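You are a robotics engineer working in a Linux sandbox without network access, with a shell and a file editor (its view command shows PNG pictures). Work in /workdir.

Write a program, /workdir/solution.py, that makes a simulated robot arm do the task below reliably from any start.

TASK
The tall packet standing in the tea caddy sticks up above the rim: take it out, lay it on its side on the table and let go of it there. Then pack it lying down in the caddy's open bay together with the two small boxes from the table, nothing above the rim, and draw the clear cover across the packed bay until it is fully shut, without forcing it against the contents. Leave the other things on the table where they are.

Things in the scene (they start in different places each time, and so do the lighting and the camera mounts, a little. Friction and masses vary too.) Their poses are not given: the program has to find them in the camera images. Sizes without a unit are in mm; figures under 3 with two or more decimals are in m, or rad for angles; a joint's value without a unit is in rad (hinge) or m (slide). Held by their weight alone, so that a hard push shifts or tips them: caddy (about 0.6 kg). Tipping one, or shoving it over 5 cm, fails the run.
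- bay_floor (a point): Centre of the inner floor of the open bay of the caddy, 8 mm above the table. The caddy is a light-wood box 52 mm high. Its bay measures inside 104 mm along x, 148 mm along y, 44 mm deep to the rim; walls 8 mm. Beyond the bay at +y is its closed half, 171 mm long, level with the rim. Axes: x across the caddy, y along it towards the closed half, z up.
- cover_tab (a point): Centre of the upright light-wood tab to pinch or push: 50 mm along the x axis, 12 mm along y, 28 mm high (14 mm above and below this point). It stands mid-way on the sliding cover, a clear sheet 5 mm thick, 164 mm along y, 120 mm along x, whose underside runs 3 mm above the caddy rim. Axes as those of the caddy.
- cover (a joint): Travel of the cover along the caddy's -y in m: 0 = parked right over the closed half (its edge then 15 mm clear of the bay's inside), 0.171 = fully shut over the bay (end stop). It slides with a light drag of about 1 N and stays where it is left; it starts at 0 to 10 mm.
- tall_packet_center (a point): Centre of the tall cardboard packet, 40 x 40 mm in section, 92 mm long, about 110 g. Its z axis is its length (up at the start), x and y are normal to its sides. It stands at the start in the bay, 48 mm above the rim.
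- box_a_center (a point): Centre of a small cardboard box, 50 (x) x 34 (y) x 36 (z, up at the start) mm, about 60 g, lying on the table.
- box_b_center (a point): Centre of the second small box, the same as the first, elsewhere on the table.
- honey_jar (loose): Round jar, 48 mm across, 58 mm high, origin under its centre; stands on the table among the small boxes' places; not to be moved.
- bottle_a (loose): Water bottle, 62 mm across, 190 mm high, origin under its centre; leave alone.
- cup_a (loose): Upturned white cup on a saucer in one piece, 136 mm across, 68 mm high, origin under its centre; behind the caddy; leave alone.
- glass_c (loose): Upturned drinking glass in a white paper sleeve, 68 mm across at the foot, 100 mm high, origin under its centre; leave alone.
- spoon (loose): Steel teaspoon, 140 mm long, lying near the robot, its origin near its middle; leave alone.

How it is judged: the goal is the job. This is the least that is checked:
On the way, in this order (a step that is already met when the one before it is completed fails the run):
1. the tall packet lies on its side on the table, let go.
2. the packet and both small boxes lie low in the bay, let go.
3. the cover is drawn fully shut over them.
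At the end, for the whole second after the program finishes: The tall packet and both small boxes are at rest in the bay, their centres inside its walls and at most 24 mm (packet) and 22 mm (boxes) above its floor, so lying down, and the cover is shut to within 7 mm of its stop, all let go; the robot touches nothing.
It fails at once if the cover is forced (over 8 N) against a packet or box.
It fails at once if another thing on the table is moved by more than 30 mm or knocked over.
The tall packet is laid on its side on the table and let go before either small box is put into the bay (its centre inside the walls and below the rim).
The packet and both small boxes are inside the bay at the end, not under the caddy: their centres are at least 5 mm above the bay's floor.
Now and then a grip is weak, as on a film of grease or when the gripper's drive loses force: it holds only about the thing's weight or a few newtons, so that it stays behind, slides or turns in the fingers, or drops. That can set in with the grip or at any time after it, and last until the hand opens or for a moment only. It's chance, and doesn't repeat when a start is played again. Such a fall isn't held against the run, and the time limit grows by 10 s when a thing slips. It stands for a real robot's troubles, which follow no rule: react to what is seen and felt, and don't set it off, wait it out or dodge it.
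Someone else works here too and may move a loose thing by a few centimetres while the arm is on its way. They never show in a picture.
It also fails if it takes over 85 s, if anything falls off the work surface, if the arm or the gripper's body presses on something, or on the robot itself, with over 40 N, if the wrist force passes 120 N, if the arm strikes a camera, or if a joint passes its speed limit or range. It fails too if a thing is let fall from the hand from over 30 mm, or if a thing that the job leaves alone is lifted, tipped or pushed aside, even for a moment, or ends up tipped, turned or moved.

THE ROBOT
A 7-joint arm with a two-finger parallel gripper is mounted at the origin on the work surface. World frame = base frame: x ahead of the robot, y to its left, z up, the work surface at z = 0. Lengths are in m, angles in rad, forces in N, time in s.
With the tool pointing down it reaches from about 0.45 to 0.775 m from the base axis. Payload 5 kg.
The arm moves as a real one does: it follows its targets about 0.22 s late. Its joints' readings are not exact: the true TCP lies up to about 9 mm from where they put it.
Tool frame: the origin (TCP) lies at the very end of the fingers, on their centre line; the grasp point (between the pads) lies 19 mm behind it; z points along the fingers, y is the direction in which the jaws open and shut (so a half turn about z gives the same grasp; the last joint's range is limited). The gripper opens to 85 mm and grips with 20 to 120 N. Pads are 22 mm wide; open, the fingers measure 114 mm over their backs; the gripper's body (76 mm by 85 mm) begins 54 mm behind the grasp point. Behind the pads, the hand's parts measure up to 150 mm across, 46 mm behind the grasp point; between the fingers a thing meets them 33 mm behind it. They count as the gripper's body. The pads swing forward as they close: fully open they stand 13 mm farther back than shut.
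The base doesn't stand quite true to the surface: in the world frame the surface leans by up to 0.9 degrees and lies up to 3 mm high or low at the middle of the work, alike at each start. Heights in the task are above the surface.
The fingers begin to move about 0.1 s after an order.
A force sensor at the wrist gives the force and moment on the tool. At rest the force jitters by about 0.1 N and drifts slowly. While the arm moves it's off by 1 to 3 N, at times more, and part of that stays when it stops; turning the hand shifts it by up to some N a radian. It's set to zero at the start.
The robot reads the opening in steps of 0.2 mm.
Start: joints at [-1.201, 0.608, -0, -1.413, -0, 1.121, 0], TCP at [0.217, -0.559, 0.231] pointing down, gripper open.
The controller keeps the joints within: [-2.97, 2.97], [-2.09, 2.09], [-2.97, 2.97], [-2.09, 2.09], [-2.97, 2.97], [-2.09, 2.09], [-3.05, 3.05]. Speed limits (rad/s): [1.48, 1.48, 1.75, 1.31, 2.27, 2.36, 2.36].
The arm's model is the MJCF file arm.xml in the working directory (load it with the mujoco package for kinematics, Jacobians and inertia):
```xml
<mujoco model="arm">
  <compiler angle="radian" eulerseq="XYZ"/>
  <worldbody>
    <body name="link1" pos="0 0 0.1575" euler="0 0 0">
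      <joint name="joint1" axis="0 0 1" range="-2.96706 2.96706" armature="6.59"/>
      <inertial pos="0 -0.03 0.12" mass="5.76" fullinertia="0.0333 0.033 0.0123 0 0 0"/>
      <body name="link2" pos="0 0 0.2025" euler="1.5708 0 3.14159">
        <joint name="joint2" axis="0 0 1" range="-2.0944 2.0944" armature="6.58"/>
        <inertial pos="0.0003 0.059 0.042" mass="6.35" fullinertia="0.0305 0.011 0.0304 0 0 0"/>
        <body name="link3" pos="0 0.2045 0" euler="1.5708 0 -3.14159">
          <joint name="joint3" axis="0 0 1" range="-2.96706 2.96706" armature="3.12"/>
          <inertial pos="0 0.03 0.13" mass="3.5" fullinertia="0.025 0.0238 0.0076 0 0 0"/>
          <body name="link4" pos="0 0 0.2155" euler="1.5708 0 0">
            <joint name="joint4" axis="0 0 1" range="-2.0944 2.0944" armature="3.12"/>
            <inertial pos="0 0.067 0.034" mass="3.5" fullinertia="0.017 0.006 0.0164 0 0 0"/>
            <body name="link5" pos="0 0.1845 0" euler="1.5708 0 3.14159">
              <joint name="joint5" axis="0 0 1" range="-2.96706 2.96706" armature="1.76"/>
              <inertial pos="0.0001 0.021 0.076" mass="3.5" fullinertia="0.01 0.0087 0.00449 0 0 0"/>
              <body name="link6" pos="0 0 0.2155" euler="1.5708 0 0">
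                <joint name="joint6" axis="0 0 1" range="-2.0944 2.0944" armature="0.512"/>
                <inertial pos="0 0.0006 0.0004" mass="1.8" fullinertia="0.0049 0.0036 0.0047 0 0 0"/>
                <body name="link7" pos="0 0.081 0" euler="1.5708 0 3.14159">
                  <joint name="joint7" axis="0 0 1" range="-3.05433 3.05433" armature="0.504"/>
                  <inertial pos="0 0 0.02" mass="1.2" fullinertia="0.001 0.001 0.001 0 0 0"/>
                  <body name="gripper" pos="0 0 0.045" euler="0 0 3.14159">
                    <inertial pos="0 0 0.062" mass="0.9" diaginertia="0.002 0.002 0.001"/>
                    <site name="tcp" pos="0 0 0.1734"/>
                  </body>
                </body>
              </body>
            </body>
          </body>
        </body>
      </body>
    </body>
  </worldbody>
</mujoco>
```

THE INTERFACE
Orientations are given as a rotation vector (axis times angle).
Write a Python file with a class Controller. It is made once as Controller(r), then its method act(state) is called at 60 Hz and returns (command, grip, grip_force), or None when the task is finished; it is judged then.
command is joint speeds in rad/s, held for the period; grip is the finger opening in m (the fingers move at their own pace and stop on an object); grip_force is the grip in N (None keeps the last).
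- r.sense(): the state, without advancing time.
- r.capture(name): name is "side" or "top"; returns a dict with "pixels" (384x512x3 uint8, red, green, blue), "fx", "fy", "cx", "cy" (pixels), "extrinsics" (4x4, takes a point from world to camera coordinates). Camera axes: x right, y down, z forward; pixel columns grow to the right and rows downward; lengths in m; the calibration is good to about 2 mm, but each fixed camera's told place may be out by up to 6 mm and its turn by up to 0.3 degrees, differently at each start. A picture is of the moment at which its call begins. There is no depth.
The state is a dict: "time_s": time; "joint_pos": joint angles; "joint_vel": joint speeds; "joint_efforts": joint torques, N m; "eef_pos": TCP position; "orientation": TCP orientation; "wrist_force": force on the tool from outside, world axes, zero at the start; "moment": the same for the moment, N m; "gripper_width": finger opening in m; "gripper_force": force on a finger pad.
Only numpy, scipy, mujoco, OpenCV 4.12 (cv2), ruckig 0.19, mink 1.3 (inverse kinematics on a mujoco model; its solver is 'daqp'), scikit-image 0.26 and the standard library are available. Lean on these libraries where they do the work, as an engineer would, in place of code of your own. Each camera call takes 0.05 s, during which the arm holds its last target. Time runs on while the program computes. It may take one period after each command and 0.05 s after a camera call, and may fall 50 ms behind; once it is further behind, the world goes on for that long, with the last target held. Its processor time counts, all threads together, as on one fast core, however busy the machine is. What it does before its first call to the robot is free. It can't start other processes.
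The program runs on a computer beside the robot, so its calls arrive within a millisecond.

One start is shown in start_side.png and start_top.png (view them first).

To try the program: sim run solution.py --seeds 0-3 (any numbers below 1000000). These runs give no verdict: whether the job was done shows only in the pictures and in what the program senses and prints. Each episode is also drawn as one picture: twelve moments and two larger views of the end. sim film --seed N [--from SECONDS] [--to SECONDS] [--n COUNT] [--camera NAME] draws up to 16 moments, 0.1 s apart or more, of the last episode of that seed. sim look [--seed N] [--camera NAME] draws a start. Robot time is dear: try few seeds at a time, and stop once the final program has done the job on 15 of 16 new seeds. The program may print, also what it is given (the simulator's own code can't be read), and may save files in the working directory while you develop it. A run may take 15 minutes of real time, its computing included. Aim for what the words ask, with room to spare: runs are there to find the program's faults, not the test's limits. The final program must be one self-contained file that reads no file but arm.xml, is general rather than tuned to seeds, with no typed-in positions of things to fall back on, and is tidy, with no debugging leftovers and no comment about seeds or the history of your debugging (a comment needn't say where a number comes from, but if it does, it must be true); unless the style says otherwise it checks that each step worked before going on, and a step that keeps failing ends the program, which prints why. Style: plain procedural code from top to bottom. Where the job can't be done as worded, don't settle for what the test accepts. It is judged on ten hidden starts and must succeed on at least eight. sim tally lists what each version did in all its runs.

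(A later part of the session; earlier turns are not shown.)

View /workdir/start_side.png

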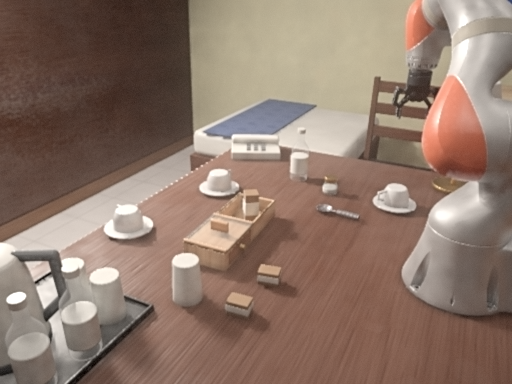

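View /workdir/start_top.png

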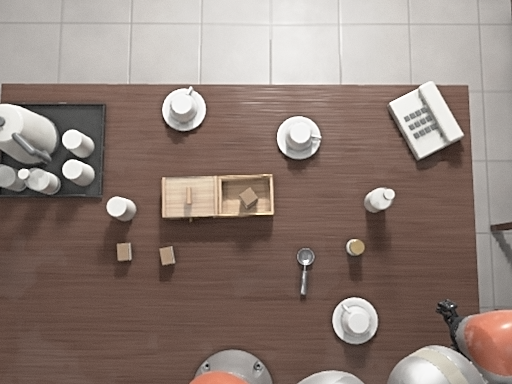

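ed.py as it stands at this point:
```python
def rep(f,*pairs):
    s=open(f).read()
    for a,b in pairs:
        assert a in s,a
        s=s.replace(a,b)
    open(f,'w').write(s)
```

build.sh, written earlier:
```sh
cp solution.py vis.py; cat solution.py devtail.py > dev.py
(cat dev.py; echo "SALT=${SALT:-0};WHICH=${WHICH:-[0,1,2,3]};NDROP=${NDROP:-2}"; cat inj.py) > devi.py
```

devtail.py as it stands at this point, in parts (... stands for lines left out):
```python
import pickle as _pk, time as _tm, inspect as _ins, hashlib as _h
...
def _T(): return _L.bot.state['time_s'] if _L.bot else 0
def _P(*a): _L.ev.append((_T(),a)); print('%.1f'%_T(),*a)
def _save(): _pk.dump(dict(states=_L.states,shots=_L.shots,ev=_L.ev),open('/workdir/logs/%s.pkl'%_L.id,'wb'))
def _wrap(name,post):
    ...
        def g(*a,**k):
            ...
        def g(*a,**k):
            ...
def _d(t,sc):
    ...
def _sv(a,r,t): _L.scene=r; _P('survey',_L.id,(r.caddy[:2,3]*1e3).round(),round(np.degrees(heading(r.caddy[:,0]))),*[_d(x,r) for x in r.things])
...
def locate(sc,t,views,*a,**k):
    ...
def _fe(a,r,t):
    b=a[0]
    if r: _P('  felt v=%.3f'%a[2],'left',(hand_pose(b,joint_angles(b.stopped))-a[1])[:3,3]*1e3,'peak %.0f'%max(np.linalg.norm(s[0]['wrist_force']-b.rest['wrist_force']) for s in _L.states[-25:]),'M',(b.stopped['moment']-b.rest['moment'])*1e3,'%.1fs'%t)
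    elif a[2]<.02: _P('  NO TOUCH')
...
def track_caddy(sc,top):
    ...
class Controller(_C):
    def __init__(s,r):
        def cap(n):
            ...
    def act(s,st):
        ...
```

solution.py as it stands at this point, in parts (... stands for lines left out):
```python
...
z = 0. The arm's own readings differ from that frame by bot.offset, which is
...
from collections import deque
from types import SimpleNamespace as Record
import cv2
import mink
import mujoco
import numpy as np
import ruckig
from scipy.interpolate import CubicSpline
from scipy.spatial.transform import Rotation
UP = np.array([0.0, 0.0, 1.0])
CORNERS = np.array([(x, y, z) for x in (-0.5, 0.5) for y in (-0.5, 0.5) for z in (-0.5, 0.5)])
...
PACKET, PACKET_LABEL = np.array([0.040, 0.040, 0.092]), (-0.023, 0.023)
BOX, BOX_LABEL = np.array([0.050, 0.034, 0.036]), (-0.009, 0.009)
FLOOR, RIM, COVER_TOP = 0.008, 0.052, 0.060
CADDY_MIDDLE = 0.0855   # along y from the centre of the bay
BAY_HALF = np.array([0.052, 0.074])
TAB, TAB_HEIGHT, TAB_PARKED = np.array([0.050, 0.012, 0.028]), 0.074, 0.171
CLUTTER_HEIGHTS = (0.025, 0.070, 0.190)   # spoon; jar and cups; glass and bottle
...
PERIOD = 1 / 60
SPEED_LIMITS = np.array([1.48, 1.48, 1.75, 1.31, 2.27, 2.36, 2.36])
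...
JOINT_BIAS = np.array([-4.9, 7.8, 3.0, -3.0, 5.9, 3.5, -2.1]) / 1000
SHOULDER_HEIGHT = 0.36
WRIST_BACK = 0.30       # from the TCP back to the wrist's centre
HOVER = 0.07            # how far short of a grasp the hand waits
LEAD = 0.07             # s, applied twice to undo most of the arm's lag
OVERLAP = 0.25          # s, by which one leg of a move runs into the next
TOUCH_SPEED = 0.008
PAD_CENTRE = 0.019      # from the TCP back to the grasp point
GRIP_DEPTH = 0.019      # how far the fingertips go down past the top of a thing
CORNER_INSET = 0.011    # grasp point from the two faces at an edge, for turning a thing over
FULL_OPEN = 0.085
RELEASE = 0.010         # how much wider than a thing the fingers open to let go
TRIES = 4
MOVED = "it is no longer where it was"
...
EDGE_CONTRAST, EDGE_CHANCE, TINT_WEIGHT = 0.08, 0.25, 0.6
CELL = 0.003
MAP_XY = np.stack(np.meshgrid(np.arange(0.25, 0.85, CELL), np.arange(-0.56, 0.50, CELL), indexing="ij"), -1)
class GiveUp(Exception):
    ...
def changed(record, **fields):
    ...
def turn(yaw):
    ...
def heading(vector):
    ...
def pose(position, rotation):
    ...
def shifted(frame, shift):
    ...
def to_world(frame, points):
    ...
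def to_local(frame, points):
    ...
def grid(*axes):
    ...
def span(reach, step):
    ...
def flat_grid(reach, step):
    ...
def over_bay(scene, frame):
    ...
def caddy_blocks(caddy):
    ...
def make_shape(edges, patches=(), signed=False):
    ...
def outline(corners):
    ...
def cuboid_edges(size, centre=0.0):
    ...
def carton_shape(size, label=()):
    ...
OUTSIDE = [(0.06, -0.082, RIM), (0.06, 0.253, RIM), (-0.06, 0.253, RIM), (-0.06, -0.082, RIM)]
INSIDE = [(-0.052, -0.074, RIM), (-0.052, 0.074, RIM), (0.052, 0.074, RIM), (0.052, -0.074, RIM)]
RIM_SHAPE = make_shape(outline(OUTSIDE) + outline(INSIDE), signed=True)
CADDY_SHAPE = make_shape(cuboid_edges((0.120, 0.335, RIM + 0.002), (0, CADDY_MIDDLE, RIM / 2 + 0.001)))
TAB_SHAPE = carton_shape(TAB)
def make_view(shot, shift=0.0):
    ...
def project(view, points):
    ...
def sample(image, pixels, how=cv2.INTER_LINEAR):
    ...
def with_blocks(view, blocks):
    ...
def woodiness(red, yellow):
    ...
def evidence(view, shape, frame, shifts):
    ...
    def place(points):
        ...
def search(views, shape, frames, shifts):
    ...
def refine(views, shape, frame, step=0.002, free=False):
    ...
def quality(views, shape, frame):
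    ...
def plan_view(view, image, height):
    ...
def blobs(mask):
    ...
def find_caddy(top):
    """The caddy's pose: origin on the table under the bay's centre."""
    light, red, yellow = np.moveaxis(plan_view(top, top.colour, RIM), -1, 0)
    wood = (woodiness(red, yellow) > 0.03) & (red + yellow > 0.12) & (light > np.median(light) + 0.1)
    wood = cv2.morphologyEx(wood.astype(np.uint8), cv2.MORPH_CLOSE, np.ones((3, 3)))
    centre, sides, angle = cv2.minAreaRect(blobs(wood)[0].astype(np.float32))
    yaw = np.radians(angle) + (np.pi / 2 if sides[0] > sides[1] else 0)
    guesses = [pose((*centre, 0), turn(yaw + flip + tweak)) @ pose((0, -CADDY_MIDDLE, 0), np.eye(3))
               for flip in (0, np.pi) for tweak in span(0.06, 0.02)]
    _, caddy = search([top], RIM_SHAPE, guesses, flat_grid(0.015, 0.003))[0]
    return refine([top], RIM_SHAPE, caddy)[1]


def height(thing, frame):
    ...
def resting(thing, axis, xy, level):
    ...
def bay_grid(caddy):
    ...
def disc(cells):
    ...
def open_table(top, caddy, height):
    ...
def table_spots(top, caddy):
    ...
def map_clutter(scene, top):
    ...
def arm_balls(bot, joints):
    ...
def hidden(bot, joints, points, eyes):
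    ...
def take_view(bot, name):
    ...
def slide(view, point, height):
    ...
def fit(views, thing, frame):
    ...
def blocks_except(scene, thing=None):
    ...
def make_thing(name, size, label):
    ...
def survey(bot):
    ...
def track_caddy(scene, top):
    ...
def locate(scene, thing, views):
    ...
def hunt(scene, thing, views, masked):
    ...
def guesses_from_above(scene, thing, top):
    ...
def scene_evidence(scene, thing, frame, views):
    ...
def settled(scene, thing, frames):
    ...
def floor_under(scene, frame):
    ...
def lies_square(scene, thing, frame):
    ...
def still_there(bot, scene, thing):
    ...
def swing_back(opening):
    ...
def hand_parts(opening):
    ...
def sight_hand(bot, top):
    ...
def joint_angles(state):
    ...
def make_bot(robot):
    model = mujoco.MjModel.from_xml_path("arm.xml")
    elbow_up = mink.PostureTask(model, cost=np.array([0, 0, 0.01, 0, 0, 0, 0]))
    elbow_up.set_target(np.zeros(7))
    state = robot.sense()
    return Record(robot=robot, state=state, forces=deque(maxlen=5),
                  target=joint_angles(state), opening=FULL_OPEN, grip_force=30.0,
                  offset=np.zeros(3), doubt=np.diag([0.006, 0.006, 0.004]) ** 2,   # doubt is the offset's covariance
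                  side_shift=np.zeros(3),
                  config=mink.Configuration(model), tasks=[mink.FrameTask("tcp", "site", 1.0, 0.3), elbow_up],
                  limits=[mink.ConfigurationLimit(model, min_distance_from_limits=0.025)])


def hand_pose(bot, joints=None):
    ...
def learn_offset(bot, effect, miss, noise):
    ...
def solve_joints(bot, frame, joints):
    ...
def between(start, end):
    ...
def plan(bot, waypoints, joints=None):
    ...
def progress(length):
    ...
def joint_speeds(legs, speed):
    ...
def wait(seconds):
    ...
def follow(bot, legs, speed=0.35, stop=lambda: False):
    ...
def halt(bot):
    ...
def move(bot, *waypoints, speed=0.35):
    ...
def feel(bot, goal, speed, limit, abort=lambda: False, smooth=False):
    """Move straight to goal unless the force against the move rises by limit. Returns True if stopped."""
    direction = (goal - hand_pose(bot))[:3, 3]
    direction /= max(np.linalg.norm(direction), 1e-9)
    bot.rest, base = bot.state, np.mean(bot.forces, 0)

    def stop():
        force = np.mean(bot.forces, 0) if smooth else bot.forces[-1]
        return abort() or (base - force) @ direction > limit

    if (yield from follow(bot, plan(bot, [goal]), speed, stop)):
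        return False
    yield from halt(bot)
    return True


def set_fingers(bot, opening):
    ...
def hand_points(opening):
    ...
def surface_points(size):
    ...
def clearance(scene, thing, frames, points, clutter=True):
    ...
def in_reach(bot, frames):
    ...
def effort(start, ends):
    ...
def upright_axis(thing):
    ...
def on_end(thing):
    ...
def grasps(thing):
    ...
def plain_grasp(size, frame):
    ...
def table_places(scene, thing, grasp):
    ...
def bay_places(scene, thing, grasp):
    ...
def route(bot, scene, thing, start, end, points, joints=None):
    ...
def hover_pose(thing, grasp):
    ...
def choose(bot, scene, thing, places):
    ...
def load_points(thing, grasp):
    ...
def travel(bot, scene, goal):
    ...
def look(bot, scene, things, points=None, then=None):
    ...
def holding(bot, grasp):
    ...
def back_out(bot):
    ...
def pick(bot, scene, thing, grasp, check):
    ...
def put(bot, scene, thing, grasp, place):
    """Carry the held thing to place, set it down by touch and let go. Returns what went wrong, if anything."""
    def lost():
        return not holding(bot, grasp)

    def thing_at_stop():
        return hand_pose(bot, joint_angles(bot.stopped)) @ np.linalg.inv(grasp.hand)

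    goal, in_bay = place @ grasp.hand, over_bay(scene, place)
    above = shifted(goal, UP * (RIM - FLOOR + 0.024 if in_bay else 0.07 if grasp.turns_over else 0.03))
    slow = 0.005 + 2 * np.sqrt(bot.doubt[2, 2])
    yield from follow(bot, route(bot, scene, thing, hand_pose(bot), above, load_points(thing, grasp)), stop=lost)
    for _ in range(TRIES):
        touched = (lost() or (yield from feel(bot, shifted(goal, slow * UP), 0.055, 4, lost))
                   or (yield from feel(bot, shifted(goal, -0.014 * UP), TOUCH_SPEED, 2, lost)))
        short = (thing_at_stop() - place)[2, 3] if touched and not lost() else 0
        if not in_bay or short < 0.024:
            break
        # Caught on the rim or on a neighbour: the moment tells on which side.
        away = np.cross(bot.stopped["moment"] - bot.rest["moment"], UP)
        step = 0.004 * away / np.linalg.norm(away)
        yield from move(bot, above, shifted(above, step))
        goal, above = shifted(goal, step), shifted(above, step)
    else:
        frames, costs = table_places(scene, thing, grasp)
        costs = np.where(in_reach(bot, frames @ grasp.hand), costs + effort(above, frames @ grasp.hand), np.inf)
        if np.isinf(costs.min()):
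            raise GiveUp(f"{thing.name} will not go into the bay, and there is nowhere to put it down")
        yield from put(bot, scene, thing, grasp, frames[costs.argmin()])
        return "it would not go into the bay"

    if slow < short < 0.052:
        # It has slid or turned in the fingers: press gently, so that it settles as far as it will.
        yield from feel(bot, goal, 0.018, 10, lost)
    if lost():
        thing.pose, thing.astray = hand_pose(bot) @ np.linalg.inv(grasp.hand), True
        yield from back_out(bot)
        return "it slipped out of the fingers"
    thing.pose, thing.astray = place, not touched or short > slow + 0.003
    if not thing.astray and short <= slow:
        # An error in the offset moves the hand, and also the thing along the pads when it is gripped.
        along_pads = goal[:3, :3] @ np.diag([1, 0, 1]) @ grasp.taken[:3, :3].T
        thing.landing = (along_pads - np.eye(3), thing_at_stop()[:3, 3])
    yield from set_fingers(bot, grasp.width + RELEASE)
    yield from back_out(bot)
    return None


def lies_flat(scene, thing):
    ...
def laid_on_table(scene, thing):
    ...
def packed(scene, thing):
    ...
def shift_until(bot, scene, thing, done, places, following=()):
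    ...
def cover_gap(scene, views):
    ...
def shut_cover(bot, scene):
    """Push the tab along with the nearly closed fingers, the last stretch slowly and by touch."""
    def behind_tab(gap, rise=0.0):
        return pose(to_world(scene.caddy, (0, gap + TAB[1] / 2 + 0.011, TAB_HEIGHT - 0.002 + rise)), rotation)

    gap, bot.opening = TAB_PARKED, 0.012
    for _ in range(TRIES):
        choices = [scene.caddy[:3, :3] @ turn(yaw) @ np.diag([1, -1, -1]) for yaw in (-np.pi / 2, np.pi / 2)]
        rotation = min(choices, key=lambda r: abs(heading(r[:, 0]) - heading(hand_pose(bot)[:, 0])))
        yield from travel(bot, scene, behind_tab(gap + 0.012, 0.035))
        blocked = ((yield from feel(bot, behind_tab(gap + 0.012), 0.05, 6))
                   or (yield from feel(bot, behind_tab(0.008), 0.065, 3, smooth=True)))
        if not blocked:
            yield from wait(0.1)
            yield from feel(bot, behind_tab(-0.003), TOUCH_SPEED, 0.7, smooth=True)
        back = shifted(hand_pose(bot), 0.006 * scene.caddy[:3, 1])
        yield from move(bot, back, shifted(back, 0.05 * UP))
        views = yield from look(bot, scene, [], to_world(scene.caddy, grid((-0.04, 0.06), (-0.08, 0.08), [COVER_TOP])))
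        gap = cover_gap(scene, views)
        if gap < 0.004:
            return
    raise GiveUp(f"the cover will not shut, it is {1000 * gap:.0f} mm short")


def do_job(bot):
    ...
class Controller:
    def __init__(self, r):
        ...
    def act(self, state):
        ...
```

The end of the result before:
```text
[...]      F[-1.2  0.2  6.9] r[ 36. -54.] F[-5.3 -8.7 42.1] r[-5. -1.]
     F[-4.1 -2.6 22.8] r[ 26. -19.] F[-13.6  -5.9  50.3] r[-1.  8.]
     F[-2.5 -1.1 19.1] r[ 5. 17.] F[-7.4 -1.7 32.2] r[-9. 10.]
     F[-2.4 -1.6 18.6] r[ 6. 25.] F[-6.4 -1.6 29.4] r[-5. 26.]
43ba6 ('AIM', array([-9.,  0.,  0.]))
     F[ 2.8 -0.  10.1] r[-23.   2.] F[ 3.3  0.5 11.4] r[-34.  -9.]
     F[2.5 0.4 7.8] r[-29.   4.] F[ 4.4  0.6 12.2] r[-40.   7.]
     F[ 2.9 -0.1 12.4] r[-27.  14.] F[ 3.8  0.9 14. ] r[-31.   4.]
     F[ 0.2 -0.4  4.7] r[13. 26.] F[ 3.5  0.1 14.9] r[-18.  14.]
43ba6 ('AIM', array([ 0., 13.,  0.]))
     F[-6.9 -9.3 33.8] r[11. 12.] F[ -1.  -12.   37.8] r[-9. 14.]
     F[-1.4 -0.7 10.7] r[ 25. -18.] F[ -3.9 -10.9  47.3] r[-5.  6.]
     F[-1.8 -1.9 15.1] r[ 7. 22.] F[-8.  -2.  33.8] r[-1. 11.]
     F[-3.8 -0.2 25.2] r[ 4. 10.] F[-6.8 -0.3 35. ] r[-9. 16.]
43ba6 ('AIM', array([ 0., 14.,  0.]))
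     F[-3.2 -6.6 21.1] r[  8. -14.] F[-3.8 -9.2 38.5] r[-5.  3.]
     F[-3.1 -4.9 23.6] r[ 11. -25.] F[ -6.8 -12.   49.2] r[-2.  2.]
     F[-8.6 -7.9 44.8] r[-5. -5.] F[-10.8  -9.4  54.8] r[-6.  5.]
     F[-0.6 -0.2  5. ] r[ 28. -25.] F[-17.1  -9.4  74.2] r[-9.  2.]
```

```bash
cd /workdir; python - <<'E'
from ed import rep
f='solution.py'
rep(f,("""        # Caught on the rim or on a neighbour: the moment tells on which side.
        away = np.cross(bot.stopped["moment"] - bot.rest["moment"], UP)
        step = 0.004 * away / np.linalg.norm(away)
        yield from move(bot, above, shifted(above, step))
        goal, above = shifted(goal, step), shifted(above, step)
""","""        # Caught on the rim or on a neighbour. The thing then turns in the fingers,
        # and the force along the pads points away from what it is caught on.
        along = np.cross(goal[:3, 1], UP)
        push = max(bot.forces, key=lambda force: force[2]) - bot.forces[0]
        step = along * np.sign(push @ along) * (0.005 if thing is scene.packet else 0.007)
        clear = shifted(hand_pose(bot), 0.008 * UP)
        yield from move(bot, clear)
        yield from move(bot, shifted(clear, step))
        goal, caught = shifted(goal, step), True
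"""),("    for _ in range(TRIES):\n        touched = (lost()","    caught = False\n    for _ in range(TRIES - 1):\n        touched = (lost()"),
("    if not thing.astray and short <= slow:","    if not (thing.astray or caught) and short <= slow:"),
("""        return "it would not go into the bay\"""","""        thing.landing = None
        return "it would not go into the bay\""""),
("    bot.rest, base = bot.state, np.mean(bot.forces, 0)\n","    base = recent_force(bot)\n"),
("        force = np.mean(bot.forces, 0) if smooth else bot.forces[-1]\n","        force = recent_force(bot) if smooth else bot.forces[-1]\n"),
("def feel(","def recent_force(bot):\n    return np.mean(list(bot.forces)[-5:], 0)\n\n\ndef feel("),("deque(maxlen=5)","deque(maxlen=24)"))
rep('devtail.py',("-b.rest['wrist_force'])","-b.forces[0])"),(",'M',(b.stopped['moment']-b.rest['moment'])*1e3",""))
E
sh build.sh; cat dev.py aim.py > deva.py; sim run deva.py --seeds 41-42 > out.txt; grep -v "choose\|survey\|drawn\|pick None\|learn" out.txt | cut -c1-150
```

```text
seed 41: ran (67.67 s, 2.0 s of it while the program computed)
  peaks (forces smoothed over 0.04 s; joint_speed as a share of its limit): {'wrist_N': 37.03, 'joint_speed': 0.7}; upsets: ['box_a was moved 15 mm at
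  printed:
    12.7   felt v=0.008 left [ 0.   0.1 14.1] peak 17 2.1s
    13.8  locate the packet w[475. -58.  20.] c[-147.8  -10.7] up1 yaw88 h40 d [-1.7 -0.9] q 0.73 0.35 0.16s shot 4
    18.4 AIM [9. 0. 0.]
    21.6   felt v=0.055 left [-0.  -0.  38.4] peak 14 0.9s
    25.2   felt v=0.008 left [-0.1  0.  17. ] peak 6 1.1s
    27.6  CADDY MOVED [2.1 0. ]
    27.6  locate the packet w[627. -43.  28.] c[ 2.9 -0.6] up1 yaw-0 h40 d [-6.1 -0.8] q 0.60 0.29 0.04s shot 7
    27.6  locate one box w[421. 329.  18.] c[-188.9  378.9] up2 yaw84 h36 d [0.4 0.3] q 0.73 0.34 0.10s shot 7
    32.3 AIM [ 0. 13.  0.]
    35.8   felt v=0.055 left [ 0.  -0.  35.7] peak 42 1.0s
    39.8   felt v=0.008 left [-0.1  0.  14.2] peak 13 1.4s
    42.5  locate the packet w[628. -42.  28.] c[ 3.3 -0.4] up1 yaw-2 h40 d [0.4 0.2] q 0.60 0.09 0.07s shot 10
    42.5  locate one box w[623.  11.  26.] c[ 1.1 53.2] up2 yaw2 h36 d [ 1.4 -7.8] q 0.51 0.45 0.04s shot 10
    42.5  locate the other box w[406. 171.  18.] c[-210.3  220.8] up2 yaw61 h36 d [  1.2 -15.1] q 0.77 0.35 0.10s shot 10
    47.0 AIM [ 0. 14.  0.]
    50.1   felt v=0.055 left [ 0.   0.  37.5] peak 45 0.9s
    53.6   felt v=0.008 left [-0.   0.  18.4] peak 15 0.9s
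    56.0  locate the packet w[628. -42.  28.] c[3.5 0. ] up1 yaw-0 h40 d [0.2 0.4] q 0.65 0.34 0.06s shot 13
    56.0  locate one box w[623.  11.  26.] c[ 0.7 53.2] up2 yaw-0 h36 d [-0.4  0. ] q 0.50 0.56 0.04s shot 13
    56.0  locate the other box w[626. -81.  26.] c[  0.4 -39.3] up2 yaw-3 h36 d [ 0.6 -5.3] q 0.61 0.55 0.04s shot 13
    64.0   felt v=0.008 left [-0.2  7.7  0. ] peak 2 0.9s
    66.2  CADDY MOVED [1.1 1.6]
    66.2  gap -0.5
    Done: the caddy is packed and its cover is shut.
seed 42: ran (79.47 s, 3.87 s of it while the program computed)
  peaks (forces smoothed over 0.04 s; joint_speed as a share of its limit): {'wrist_N': 35.35, 'joint_speed': 0.71}
  printed:
    The packet: it slipped out of the fingers; looking again.
    9.4  locate the packet w[606. -65.  54.] c[-13.2  26.7] up2 yaw31 h92 d [ 0.5 -2.7] q 0.56 0.33 2.66s shot 4
    23.1   felt v=0.008 left [-0.   0.  13.5] peak 16 2.2s
    24.2  locate the packet w[475. -59.  20.] c[-144.5   28.9] up1 yaw-68 h40 d [-1.4 -1.7] q 0.66 0.06 0.16s shot 7
    29.0 AIM [-9.  0.  0.]
    32.0   felt v=0.055 left [ 0.   0.  36.6] peak 12 0.9s
    35.5   felt v=0.008 left [-0.1  0.  18. ] peak 8 0.9s
    37.9  CADDY MOVED [-2.1  0. ]
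    37.9  locate the packet w[612. -92.  28.] c[-4.4 -0.6] up1 yaw-0 h40 d [ 4.6 -0.8] q 0.59 0.33 0.05s shot 10
    37.9  locate one box w[410. 321.  18.] c[-223.3  404.3] up2 yaw-45 h36 d [-0.1  0. ] q 0.55 0.46 0.07s shot 10
    42.5 AIM [ 0. 13.  0.]
    46.1   felt v=0.055 left [ 0.  -0.  36.7] peak 40 0.9s
    50.1   felt v=0.008 left [-0.1 -0.  14. ] peak 15 1.4s
    52.5  locate the packet w[613. -92.  28.] c[-4.1 -0.3] up1 yaw-0 h40 d [0.3 0.3] q 0.60 0.46 0.07s shot 13
    52.5  locate one box w[619. -39.  26.] c[-0.3 52.6] up2 yaw1 h36 d [-0.6 -8.4] q 0.57 0.39 0.04s shot 13
    52.5  locate the other box w[ 410. -345.   18.] c[-196.5 -261.4] up2 yaw75 h36 d [0.1 0.4] q 0.54 0.22 0.11s shot 13
    57.8 AIM [ 0. 14.  0.]
    61.2   felt v=0.055 left [ 0.  -0.  33.9] peak 42 1.0s
    64.9   felt v=0.008 left [-0.1  0.  15.3] peak 15 1.3s
    67.3  locate the packet w[613. -91.  28.] c[-3.5  0. ] up1 yaw1 h40 d [0.6 0.3] q 0.64 0.46 0.06s shot 16
    67.3  locate one box w[619. -39.  26.] c[-0.1 52.8] up2 yaw0 h36 d [0.2 0.2] q 0.62 0.34 0.03s shot 16
    67.3  locate the other box w[ 615. -134.   26.] c[  0.  -42.7] up2 yaw-1 h36 d [-0.3 -8.7] q 0.56 0.39 0.03s shot 16
    75.7   felt v=0.008 left [0.1 3.4 0. ] peak 2 1.5s
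    77.9  gap -1.5
    Done: the caddy is packed and its cover is shut.
2 run
```

```bash
cd /workdir; python - <<'E'
from ed import rep
f='solution.py'
rep(f,("    centre, sides, angle = cv2.minAreaRect(","    if not wood.any():\n        raise GiveUp(\"no light wood is in view\")\n    centre, sides, angle = cv2.minAreaRect("))
E
sh build.sh; cat > ends.py <<'E'
import sys,re,cv2,numpy as np
ims=[]
for s,p in re.findall(r'seed (\d+) drawn, picture: (\S+)',open('out.txt').read()):
    a=cv2.imread(p);t=cv2.resize(a[775:1015,90:480],None,fx=1.25,fy=1.25,interpolation=cv2.INTER_CUBIC);u=cv2.resize(a[840:1080,730:1030],None,fx=1.25,fy=1.25,interpolation=cv2.INTER_CUBIC)
    im=np.hstack([t,u]);cv2.putText(im,s,(5,20),0,.7,(0,255,255),2);ims.append(im)
cv2.imwrite('a.png',np.vstack([np.hstack(ims[i:i+2]) for i in range(0,len(ims),2)]))
E
sim run solution.py --seeds 100-107 > out.txt; grep -v "drawn\|printed" out.txt | sed 's/(forces smoothed[^)]*)//'; python ends.py
```

View /workdir/a.png

```text
seed 100: ran (61.4 s, 1.52 s of it while the program computed)
  peaks : {'wrist_N': 17.63, 'joint_speed': 0.7}
    Done: the caddy is packed and its cover is shut.
seed 101: ran (63.68 s, 1.27 s of it while the program computed)
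  peaks : {'wrist_N': 18.16, 'joint_speed': 0.7}
    Done: the caddy is packed and its cover is shut.
seed 102: ran (65.24 s, 1.21 s of it while the program computed)
  peaks : {'wrist_N': 20.96, 'joint_speed': 0.7}; upsets: ['box_a was moved 26 mm at 27.1 s']
    One box: it is no longer where it was; looking again.
    Done: the caddy is packed and its cover is shut.
seed 103: ran (66.4 s, 1.52 s of it while the program computed)
  peaks : {'wrist_N': 15.48, 'joint_speed': 0.7}; upsets: ['box_a was moved 18 mm at 26.6 s']
    One box: it is no longer where it was; looking again.
    Done: the caddy is packed and its cover is shut.
seed 104: ran (62.12 s, 1.12 s of it while the program computed)
  peaks : {'wrist_N': 18.86, 'joint_speed': 0.7}
    Done: the caddy is packed and its cover is shut.
seed 105: ran (60.86 s, 1.38 s of it while the program computed)
  peaks : {'wrist_N': 17.72, 'joint_speed': 0.7}; upsets: ['box_a was moved 29 mm at 1.9 s']
    Done: the caddy is packed and its cover is shut.
seed 106: ran (67.42 s, 1.3 s of it while the program computed)
  peaks : {'wrist_N': 16.45, 'joint_speed': 0.7}
    Done: the caddy is packed and its cover is shut.
seed 107: ran (65.75 s, 1.6 s of it while the program computed)
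  peaks : {'wrist_N': 13.99, 'joint_speed': 0.69}
    Done: the caddy is packed and its cover is shut.
8 run
```

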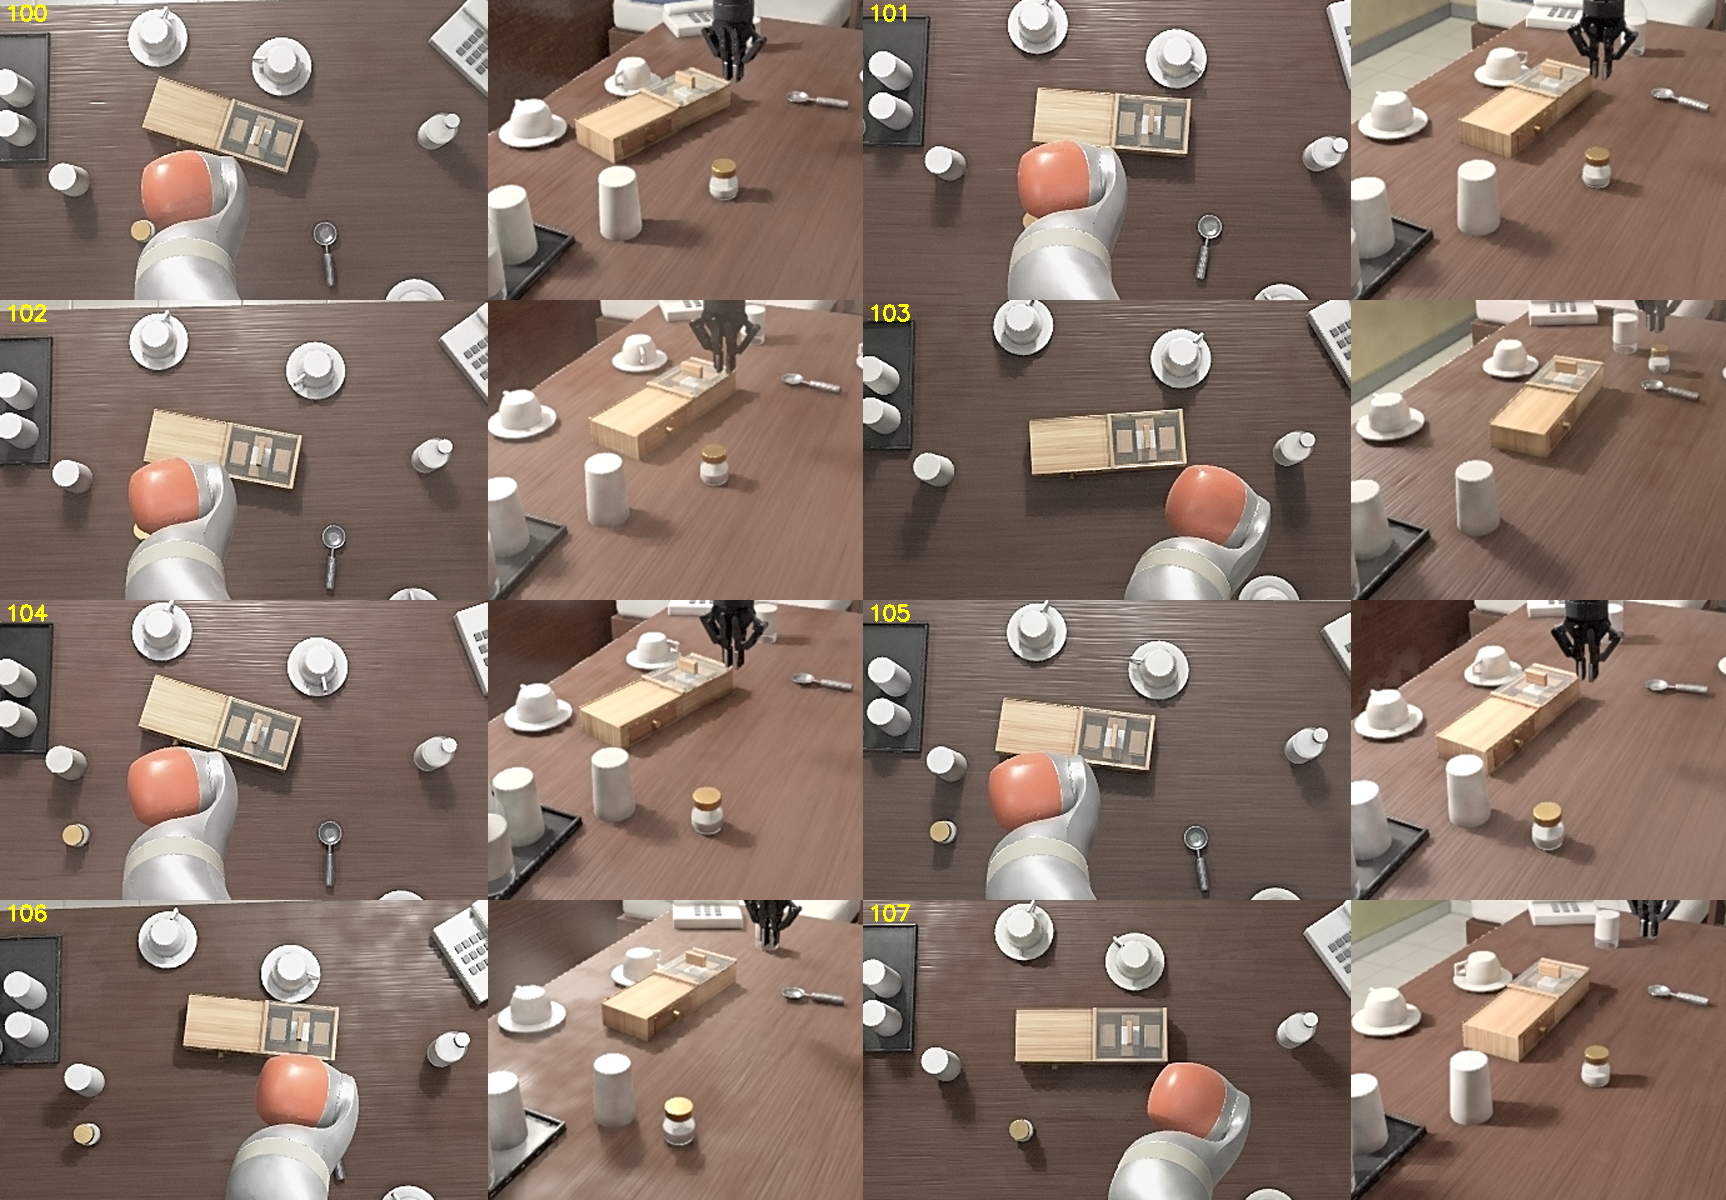

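```bash
cd /workdir; md5sum solution.py; sim run solution.py --seeds 108-115 > out.txt; grep -v "drawn\|printed" out.txt | sed 's/(forces smoothed[^)]*)//'; python ends.py
```

```text
3684631ebfaf5ffc2326973ea785556b  solution.py
seed 108: ran (62.6 s, 1.22 s of it while the program computed)
  peaks : {'wrist_N': 17.37, 'joint_speed': 0.71}; upsets: ['box_a was moved 27 mm at 8.1 s']
    Done: the caddy is packed and its cover is shut.
seed 109: ran (61.83 s, 1.29 s of it while the program computed)
  peaks : {'wrist_N': 19.41, 'joint_speed': 0.7}
    Done: the caddy is packed and its cover is shut.
seed 110: ran (72.04 s, 2.12 s of it while the program computed)
  peaks : {'wrist_N': 13.77, 'joint_speed': 0.7}
    One box: it slipped out of the fingers; looking again.
    Done: the caddy is packed and its cover is shut.
seed 111: ran (62.88 s, 1.36 s of it while the program computed)
  peaks : {'wrist_N': 17.45, 'joint_speed': 0.7}
    Done: the caddy is packed and its cover is shut.
seed 112: ran (67.27 s, 1.43 s of it while the program computed)
  peaks : {'wrist_N': 20.96, 'joint_speed': 0.7}
    The packet: it is no longer where it was; looking again.
    Done: the caddy is packed and its cover is shut.
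seed 113: ran (64.37 s, 1.27 s of it while the program computed)
  peaks : {'wrist_N': 17.65, 'joint_speed': 0.7}
    Done: the caddy is packed and its cover is shut.
seed 114: ran (61.83 s, 1.31 s of it while the program computed)
  peaks : {'wrist_N': 16.69, 'joint_speed': 0.7}
    Done: the caddy is packed and its cover is shut.
seed 115: ran (63.61 s, 1.31 s of it while the program computed)
  peaks : {'wrist_N': 16.16, 'joint_speed': 0.7}
    Done: the caddy is packed and its cover is shut.
8 run
```

View /workdir/a.png

```bash
cd /workdir; sim tally | tail -40; ls pics | grep -E "_(110|112)"; cat out.txt | head -40
```

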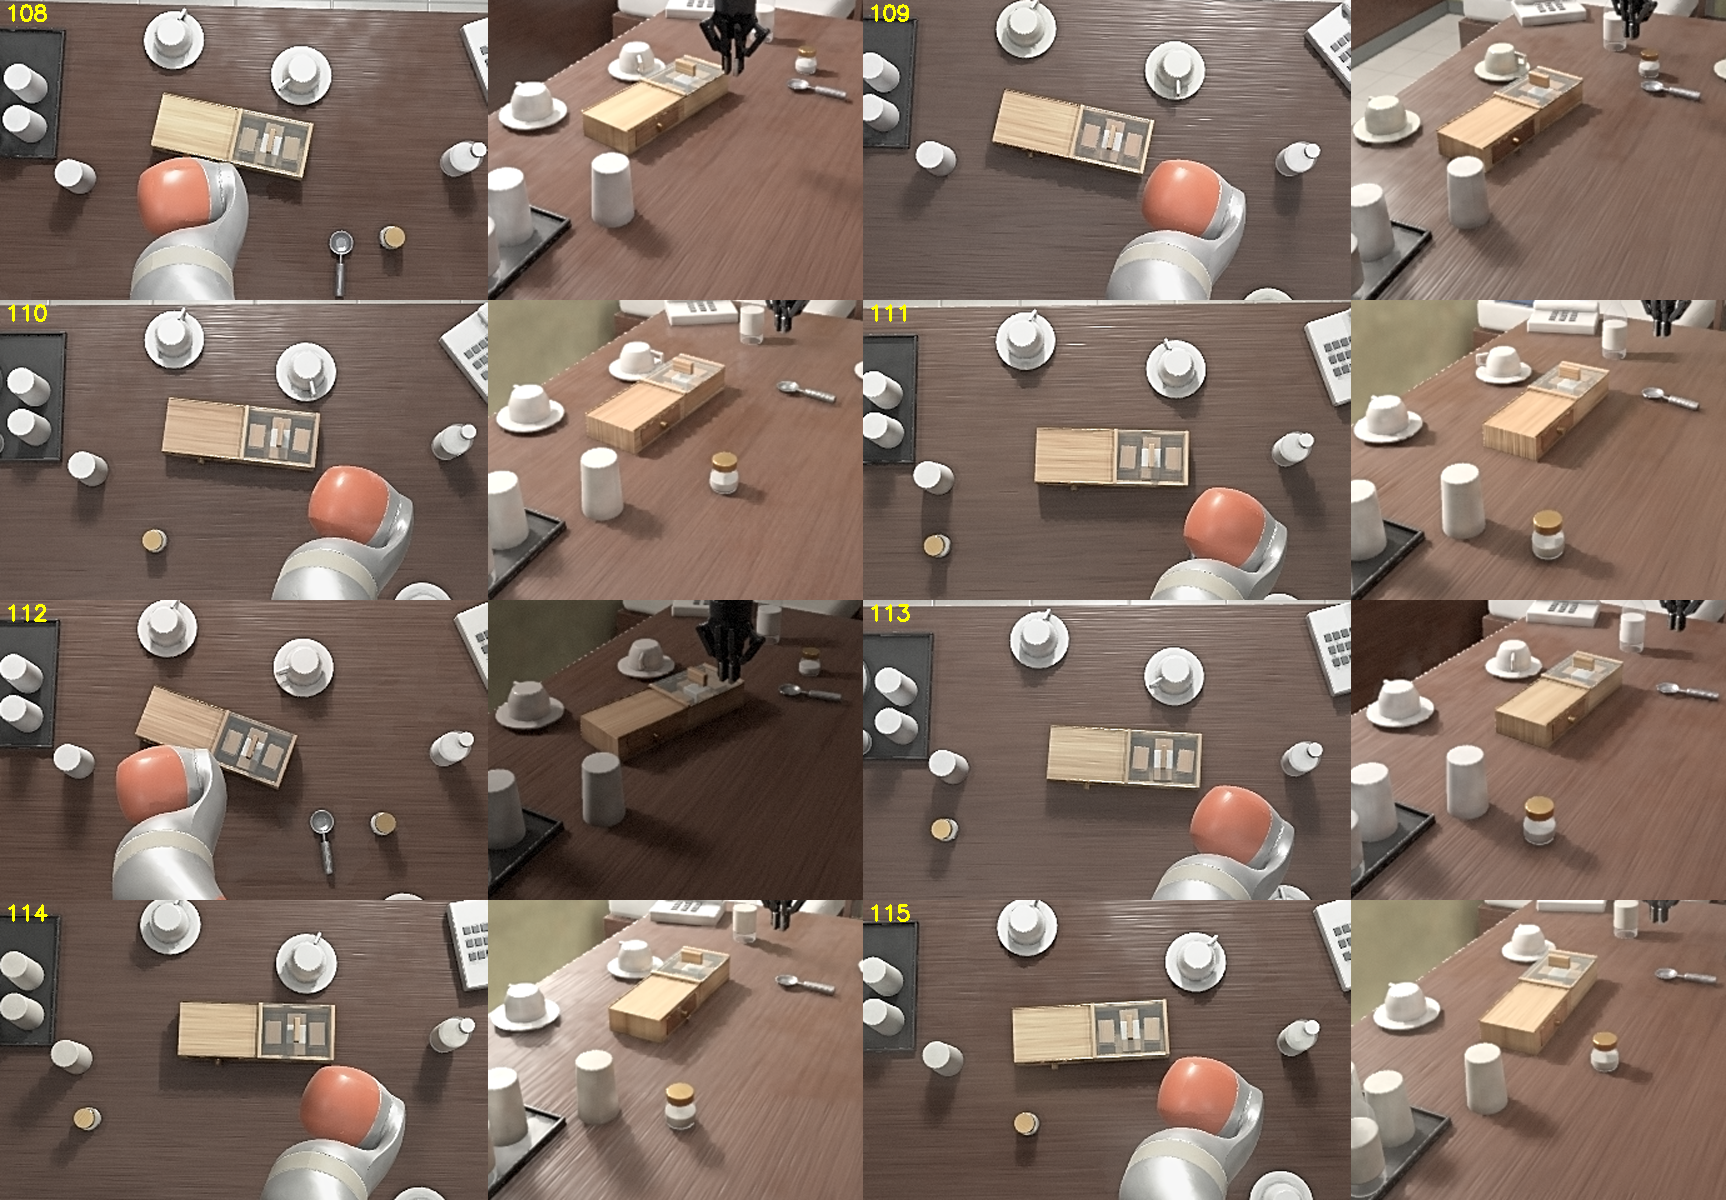

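```text
version 1, cap.py: 24 runs, on seeds 0-23; peak wrist force 0 N, highest fall 0 mm, largest shift of a thing to be left alone 0 mm
version 2, exp1.py: 1 runs, on seeds 2; peak wrist force 121 N, highest fall 0 mm, largest shift of a thing to be left alone 0 mm
version 3, exp1.py: 1 runs, on seeds 2; peak wrist force 121 N, highest fall 0 mm, largest shift of a thing to be left alone 0 mm
version 4, dev.py: 2 runs, on seeds 2-3; peak wrist force 126 N, highest fall 18 mm, largest shift of a thing to be left alone 10 mm
version 5, dev.py: 2 runs, on seeds 2-3; peak wrist force 20 N, highest fall 0 mm, largest shift of a thing to be left alone 0 mm
version 6, dev.py: 4 runs, on seeds 2-5; peak wrist force 23 N, highest fall 0 mm, largest shift of a thing to be left alone 0 mm
version 7, dev.py: 8 runs, on seeds 5-12; peak wrist force 23 N, highest fall 0 mm, largest shift of a thing to be left alone 0 mm
version 8, devi.py: 4 runs, on seeds 20-23; peak wrist force 35 N, highest fall 92 mm, largest shift of a thing to be left alone 0 mm
version 9, devi.py: 8 runs, on seeds 24-31; peak wrist force 41 N, highest fall 135 mm, largest shift of a thing to be left alone 0 mm
version 10, deva.py: 3 runs, on seeds 40-42; peak wrist force 65 N, highest fall 14 mm, largest shift of a thing to be left alone 0 mm
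version 11, deva.py: 2 runs, on seeds 41-42; peak wrist force 37 N, highest fall 1 mm, largest shift of a thing to be left alone 0 mm
version 12, solution.py as it stands: 16 runs, on seeds 100-115; peak wrist force 21 N, highest fall 0 mm, largest shift of a thing to be left alone 0 mm
film_75_110.png
film_75_112.png
seed 108: ran (62.6 s, 1.22 s of it while the program computed)
  peaks (forces smoothed over 0.04 s; joint_speed as a share of its limit): {'wrist_N': 17.37, 'joint_speed': 0.71}; upsets: ['box_a was moved 27 mm at 8.1 s']
  printed:
    Done: the caddy is packed and its cover is shut.
seed 109: ran (61.83 s, 1.29 s of it while the program computed)
  peaks (forces smoothed over 0.04 s; joint_speed as a share of its limit): {'wrist_N': 19.41, 'joint_speed': 0.7}
  printed:
    Done: the caddy is packed and its cover is shut.
seed 110: ran (72.04 s, 2.12 s of it while the program computed)
  peaks (forces smoothed over 0.04 s; joint_speed as a share of its limit): {'wrist_N': 13.77, 'joint_speed': 0.7}
  printed:
    One box: it slipped out of the fingers; looking again.
    Done: the caddy is packed and its cover is shut.
seed 111: ran (62.88 s, 1.36 s of it while the program computed)
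  peaks (forces smoothed over 0.04 s; joint_speed as a share of its limit): {'wrist_N': 17.45, 'joint_speed': 0.7}
  printed:
    Done: the caddy is packed and its cover is shut.
seed 112: ran (67.27 s, 1.43 s of it while the program computed)
  peaks (forces smoothed over 0.04 s; joint_speed as a share of its limit): {'wrist_N': 20.96, 'joint_speed': 0.7}
  printed:
    The packet: it is no longer where it was; looking again.
    Done: the caddy is packed and its cover is shut.
seed 113: ran (64.37 s, 1.27 s of it while the program computed)
  peaks (forces smoothed over 0.04 s; joint_speed as a share of its limit): {'wrist_N': 17.65, 'joint_speed': 0.7}
  printed:
    Done: the caddy is packed and its cover is shut.
seed 114: ran (61.83 s, 1.31 s of it while the program computed)
  peaks (forces smoothed over 0.04 s; joint_speed as a share of its limit): {'wrist_N': 16.69, 'joint_speed': 0.7}
  printed:
    Done: the caddy is packed and its cover is shut.
seed 115: ran (63.61 s, 1.31 s of it while the program computed)
  peaks (forces smoothed over 0.04 s; joint_speed as a share of its limit): {'wrist_N': 16.16, 'joint_speed': 0.7}
  printed:
    Done: the caddy is packed and its cover is shut.
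seed 108 drawn, picture: /workdir/pics/film_75_108.png
seed 109 drawn, picture: /workdir/pics/film_75_109.png
seed 110 drawn, picture: /workdir/pics/film_75_110.png
seed 111 drawn, picture: /workdir/pics/film_75_111.png
seed 112 drawn, picture: /workdir/pics/film_75_112.png
seed 113 drawn, picture: /workdir/pics/film_75_113.png
```

View /workdir/pics/film_75_112.png

View /workdir/pics/film_75_110.png

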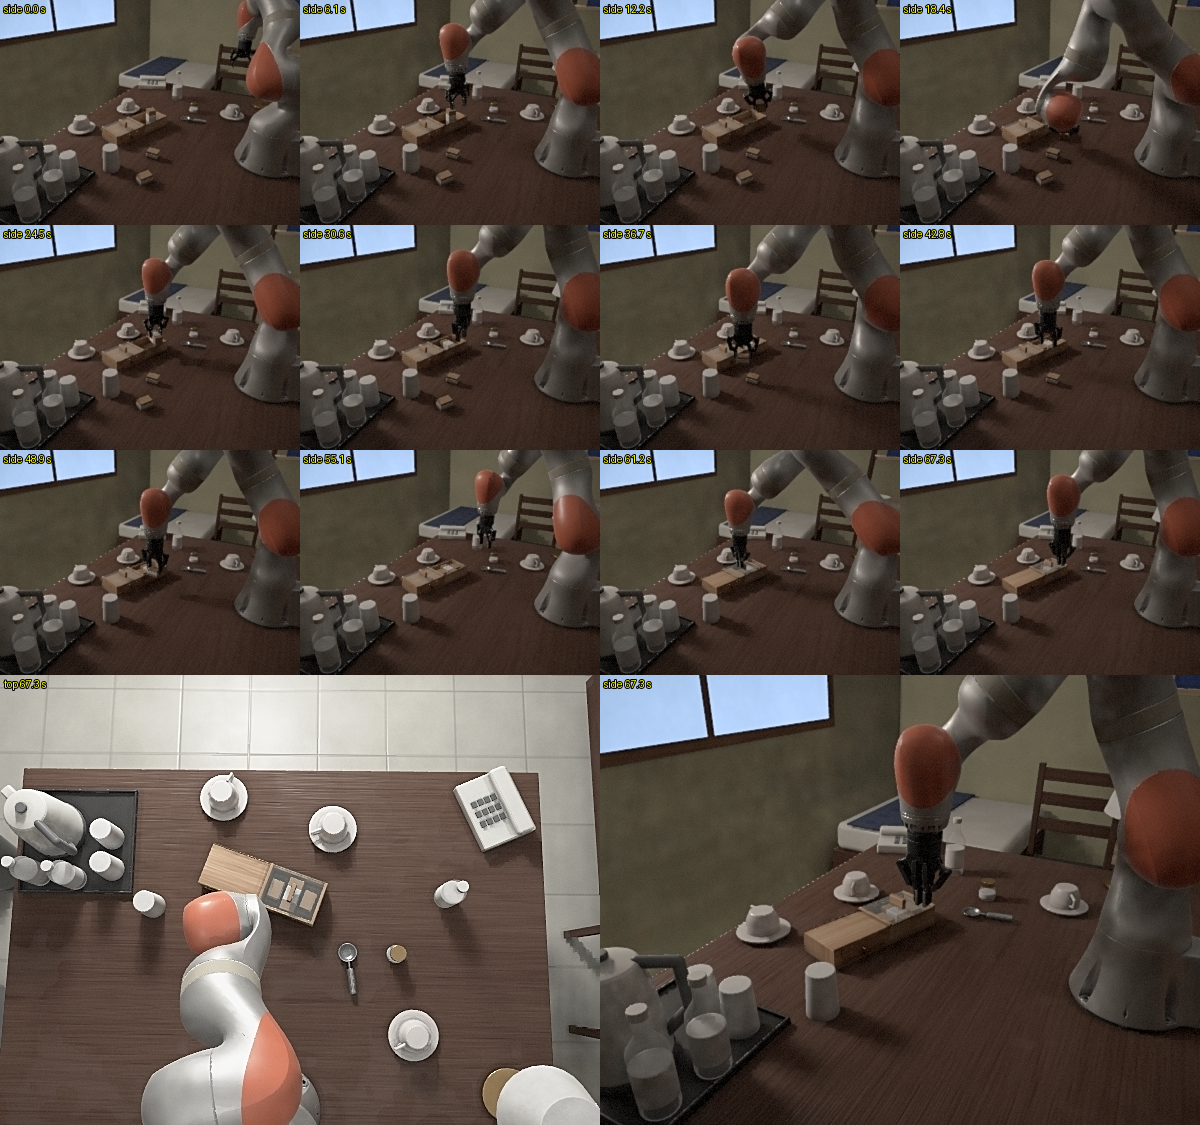

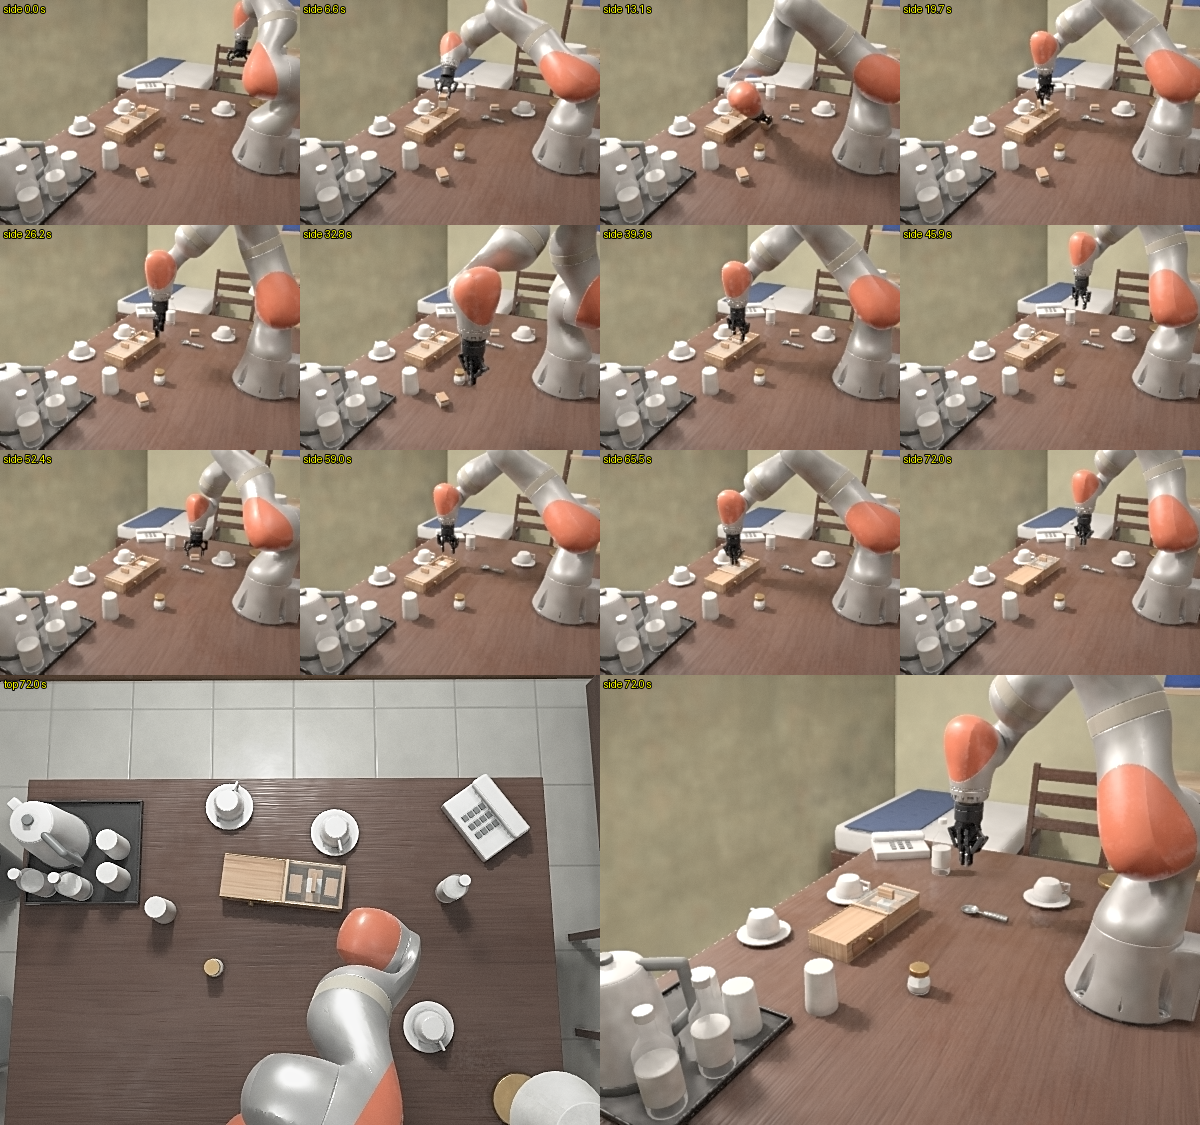

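```bash
cd /workdir; sim film --seed 110 --from 11 --to 18 --n 12 --camera side; md5sum solution.py; wc -l solution.py; grep -n -i "seed\|debug\|open(\|imwrite\|pickle" solution.py; grep -n -B3 -A3 "^JOINT_BIAS" solution.py
```

```text
picture: /workdir/pics/part_0_110.png
3684631ebfaf5ffc2326973ea785556b  solution.py
1259 solution.py
34-PERIOD = 1 / 60
35-SPEED_LIMITS = np.array([1.48, 1.48, 1.75, 1.31, 2.27, 2.36, 2.36])
36-# True joint angles less their readings, fitted to where the camera saw things land in trials.
37:JOINT_BIAS = np.array([-4.9, 7.8, 3.0, -3.0, 5.9, 3.5, -2.1]) / 1000
38-SHOULDER_HEIGHT = 0.36
39-WRIST_BACK = 0.30       # from the TCP back to the wrist's centre
40-HOVER = 0.07            # how far short of a grasp the hand waits
```

View /workdir/pics/part_0_110.png

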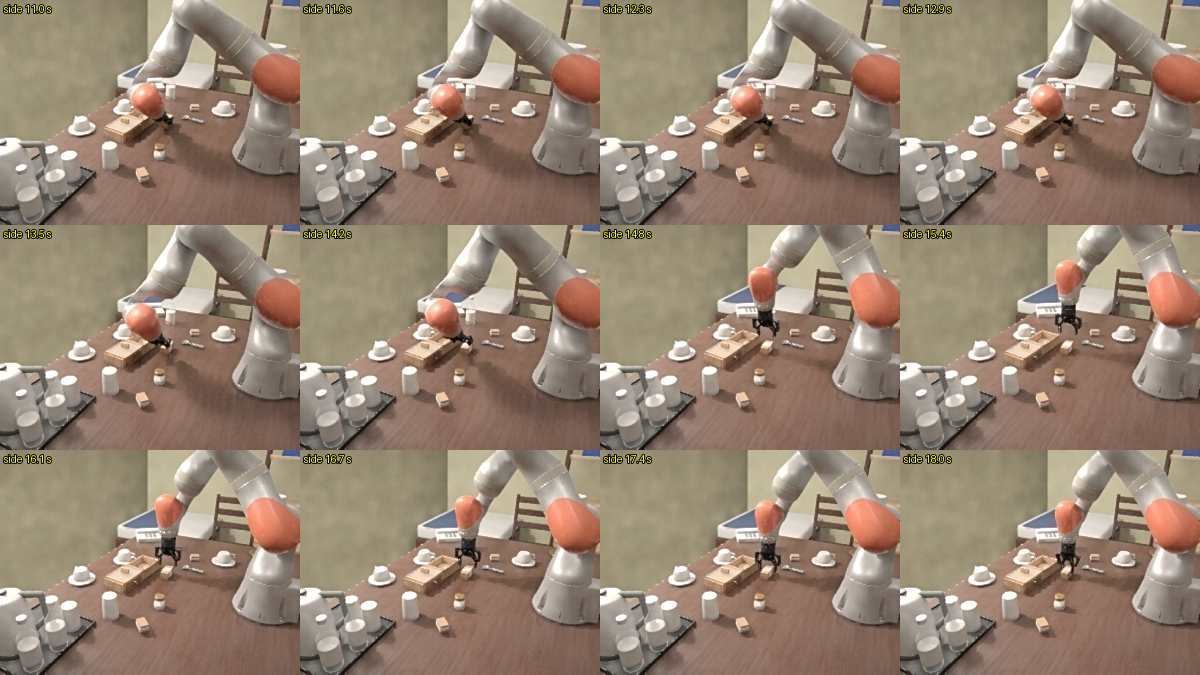

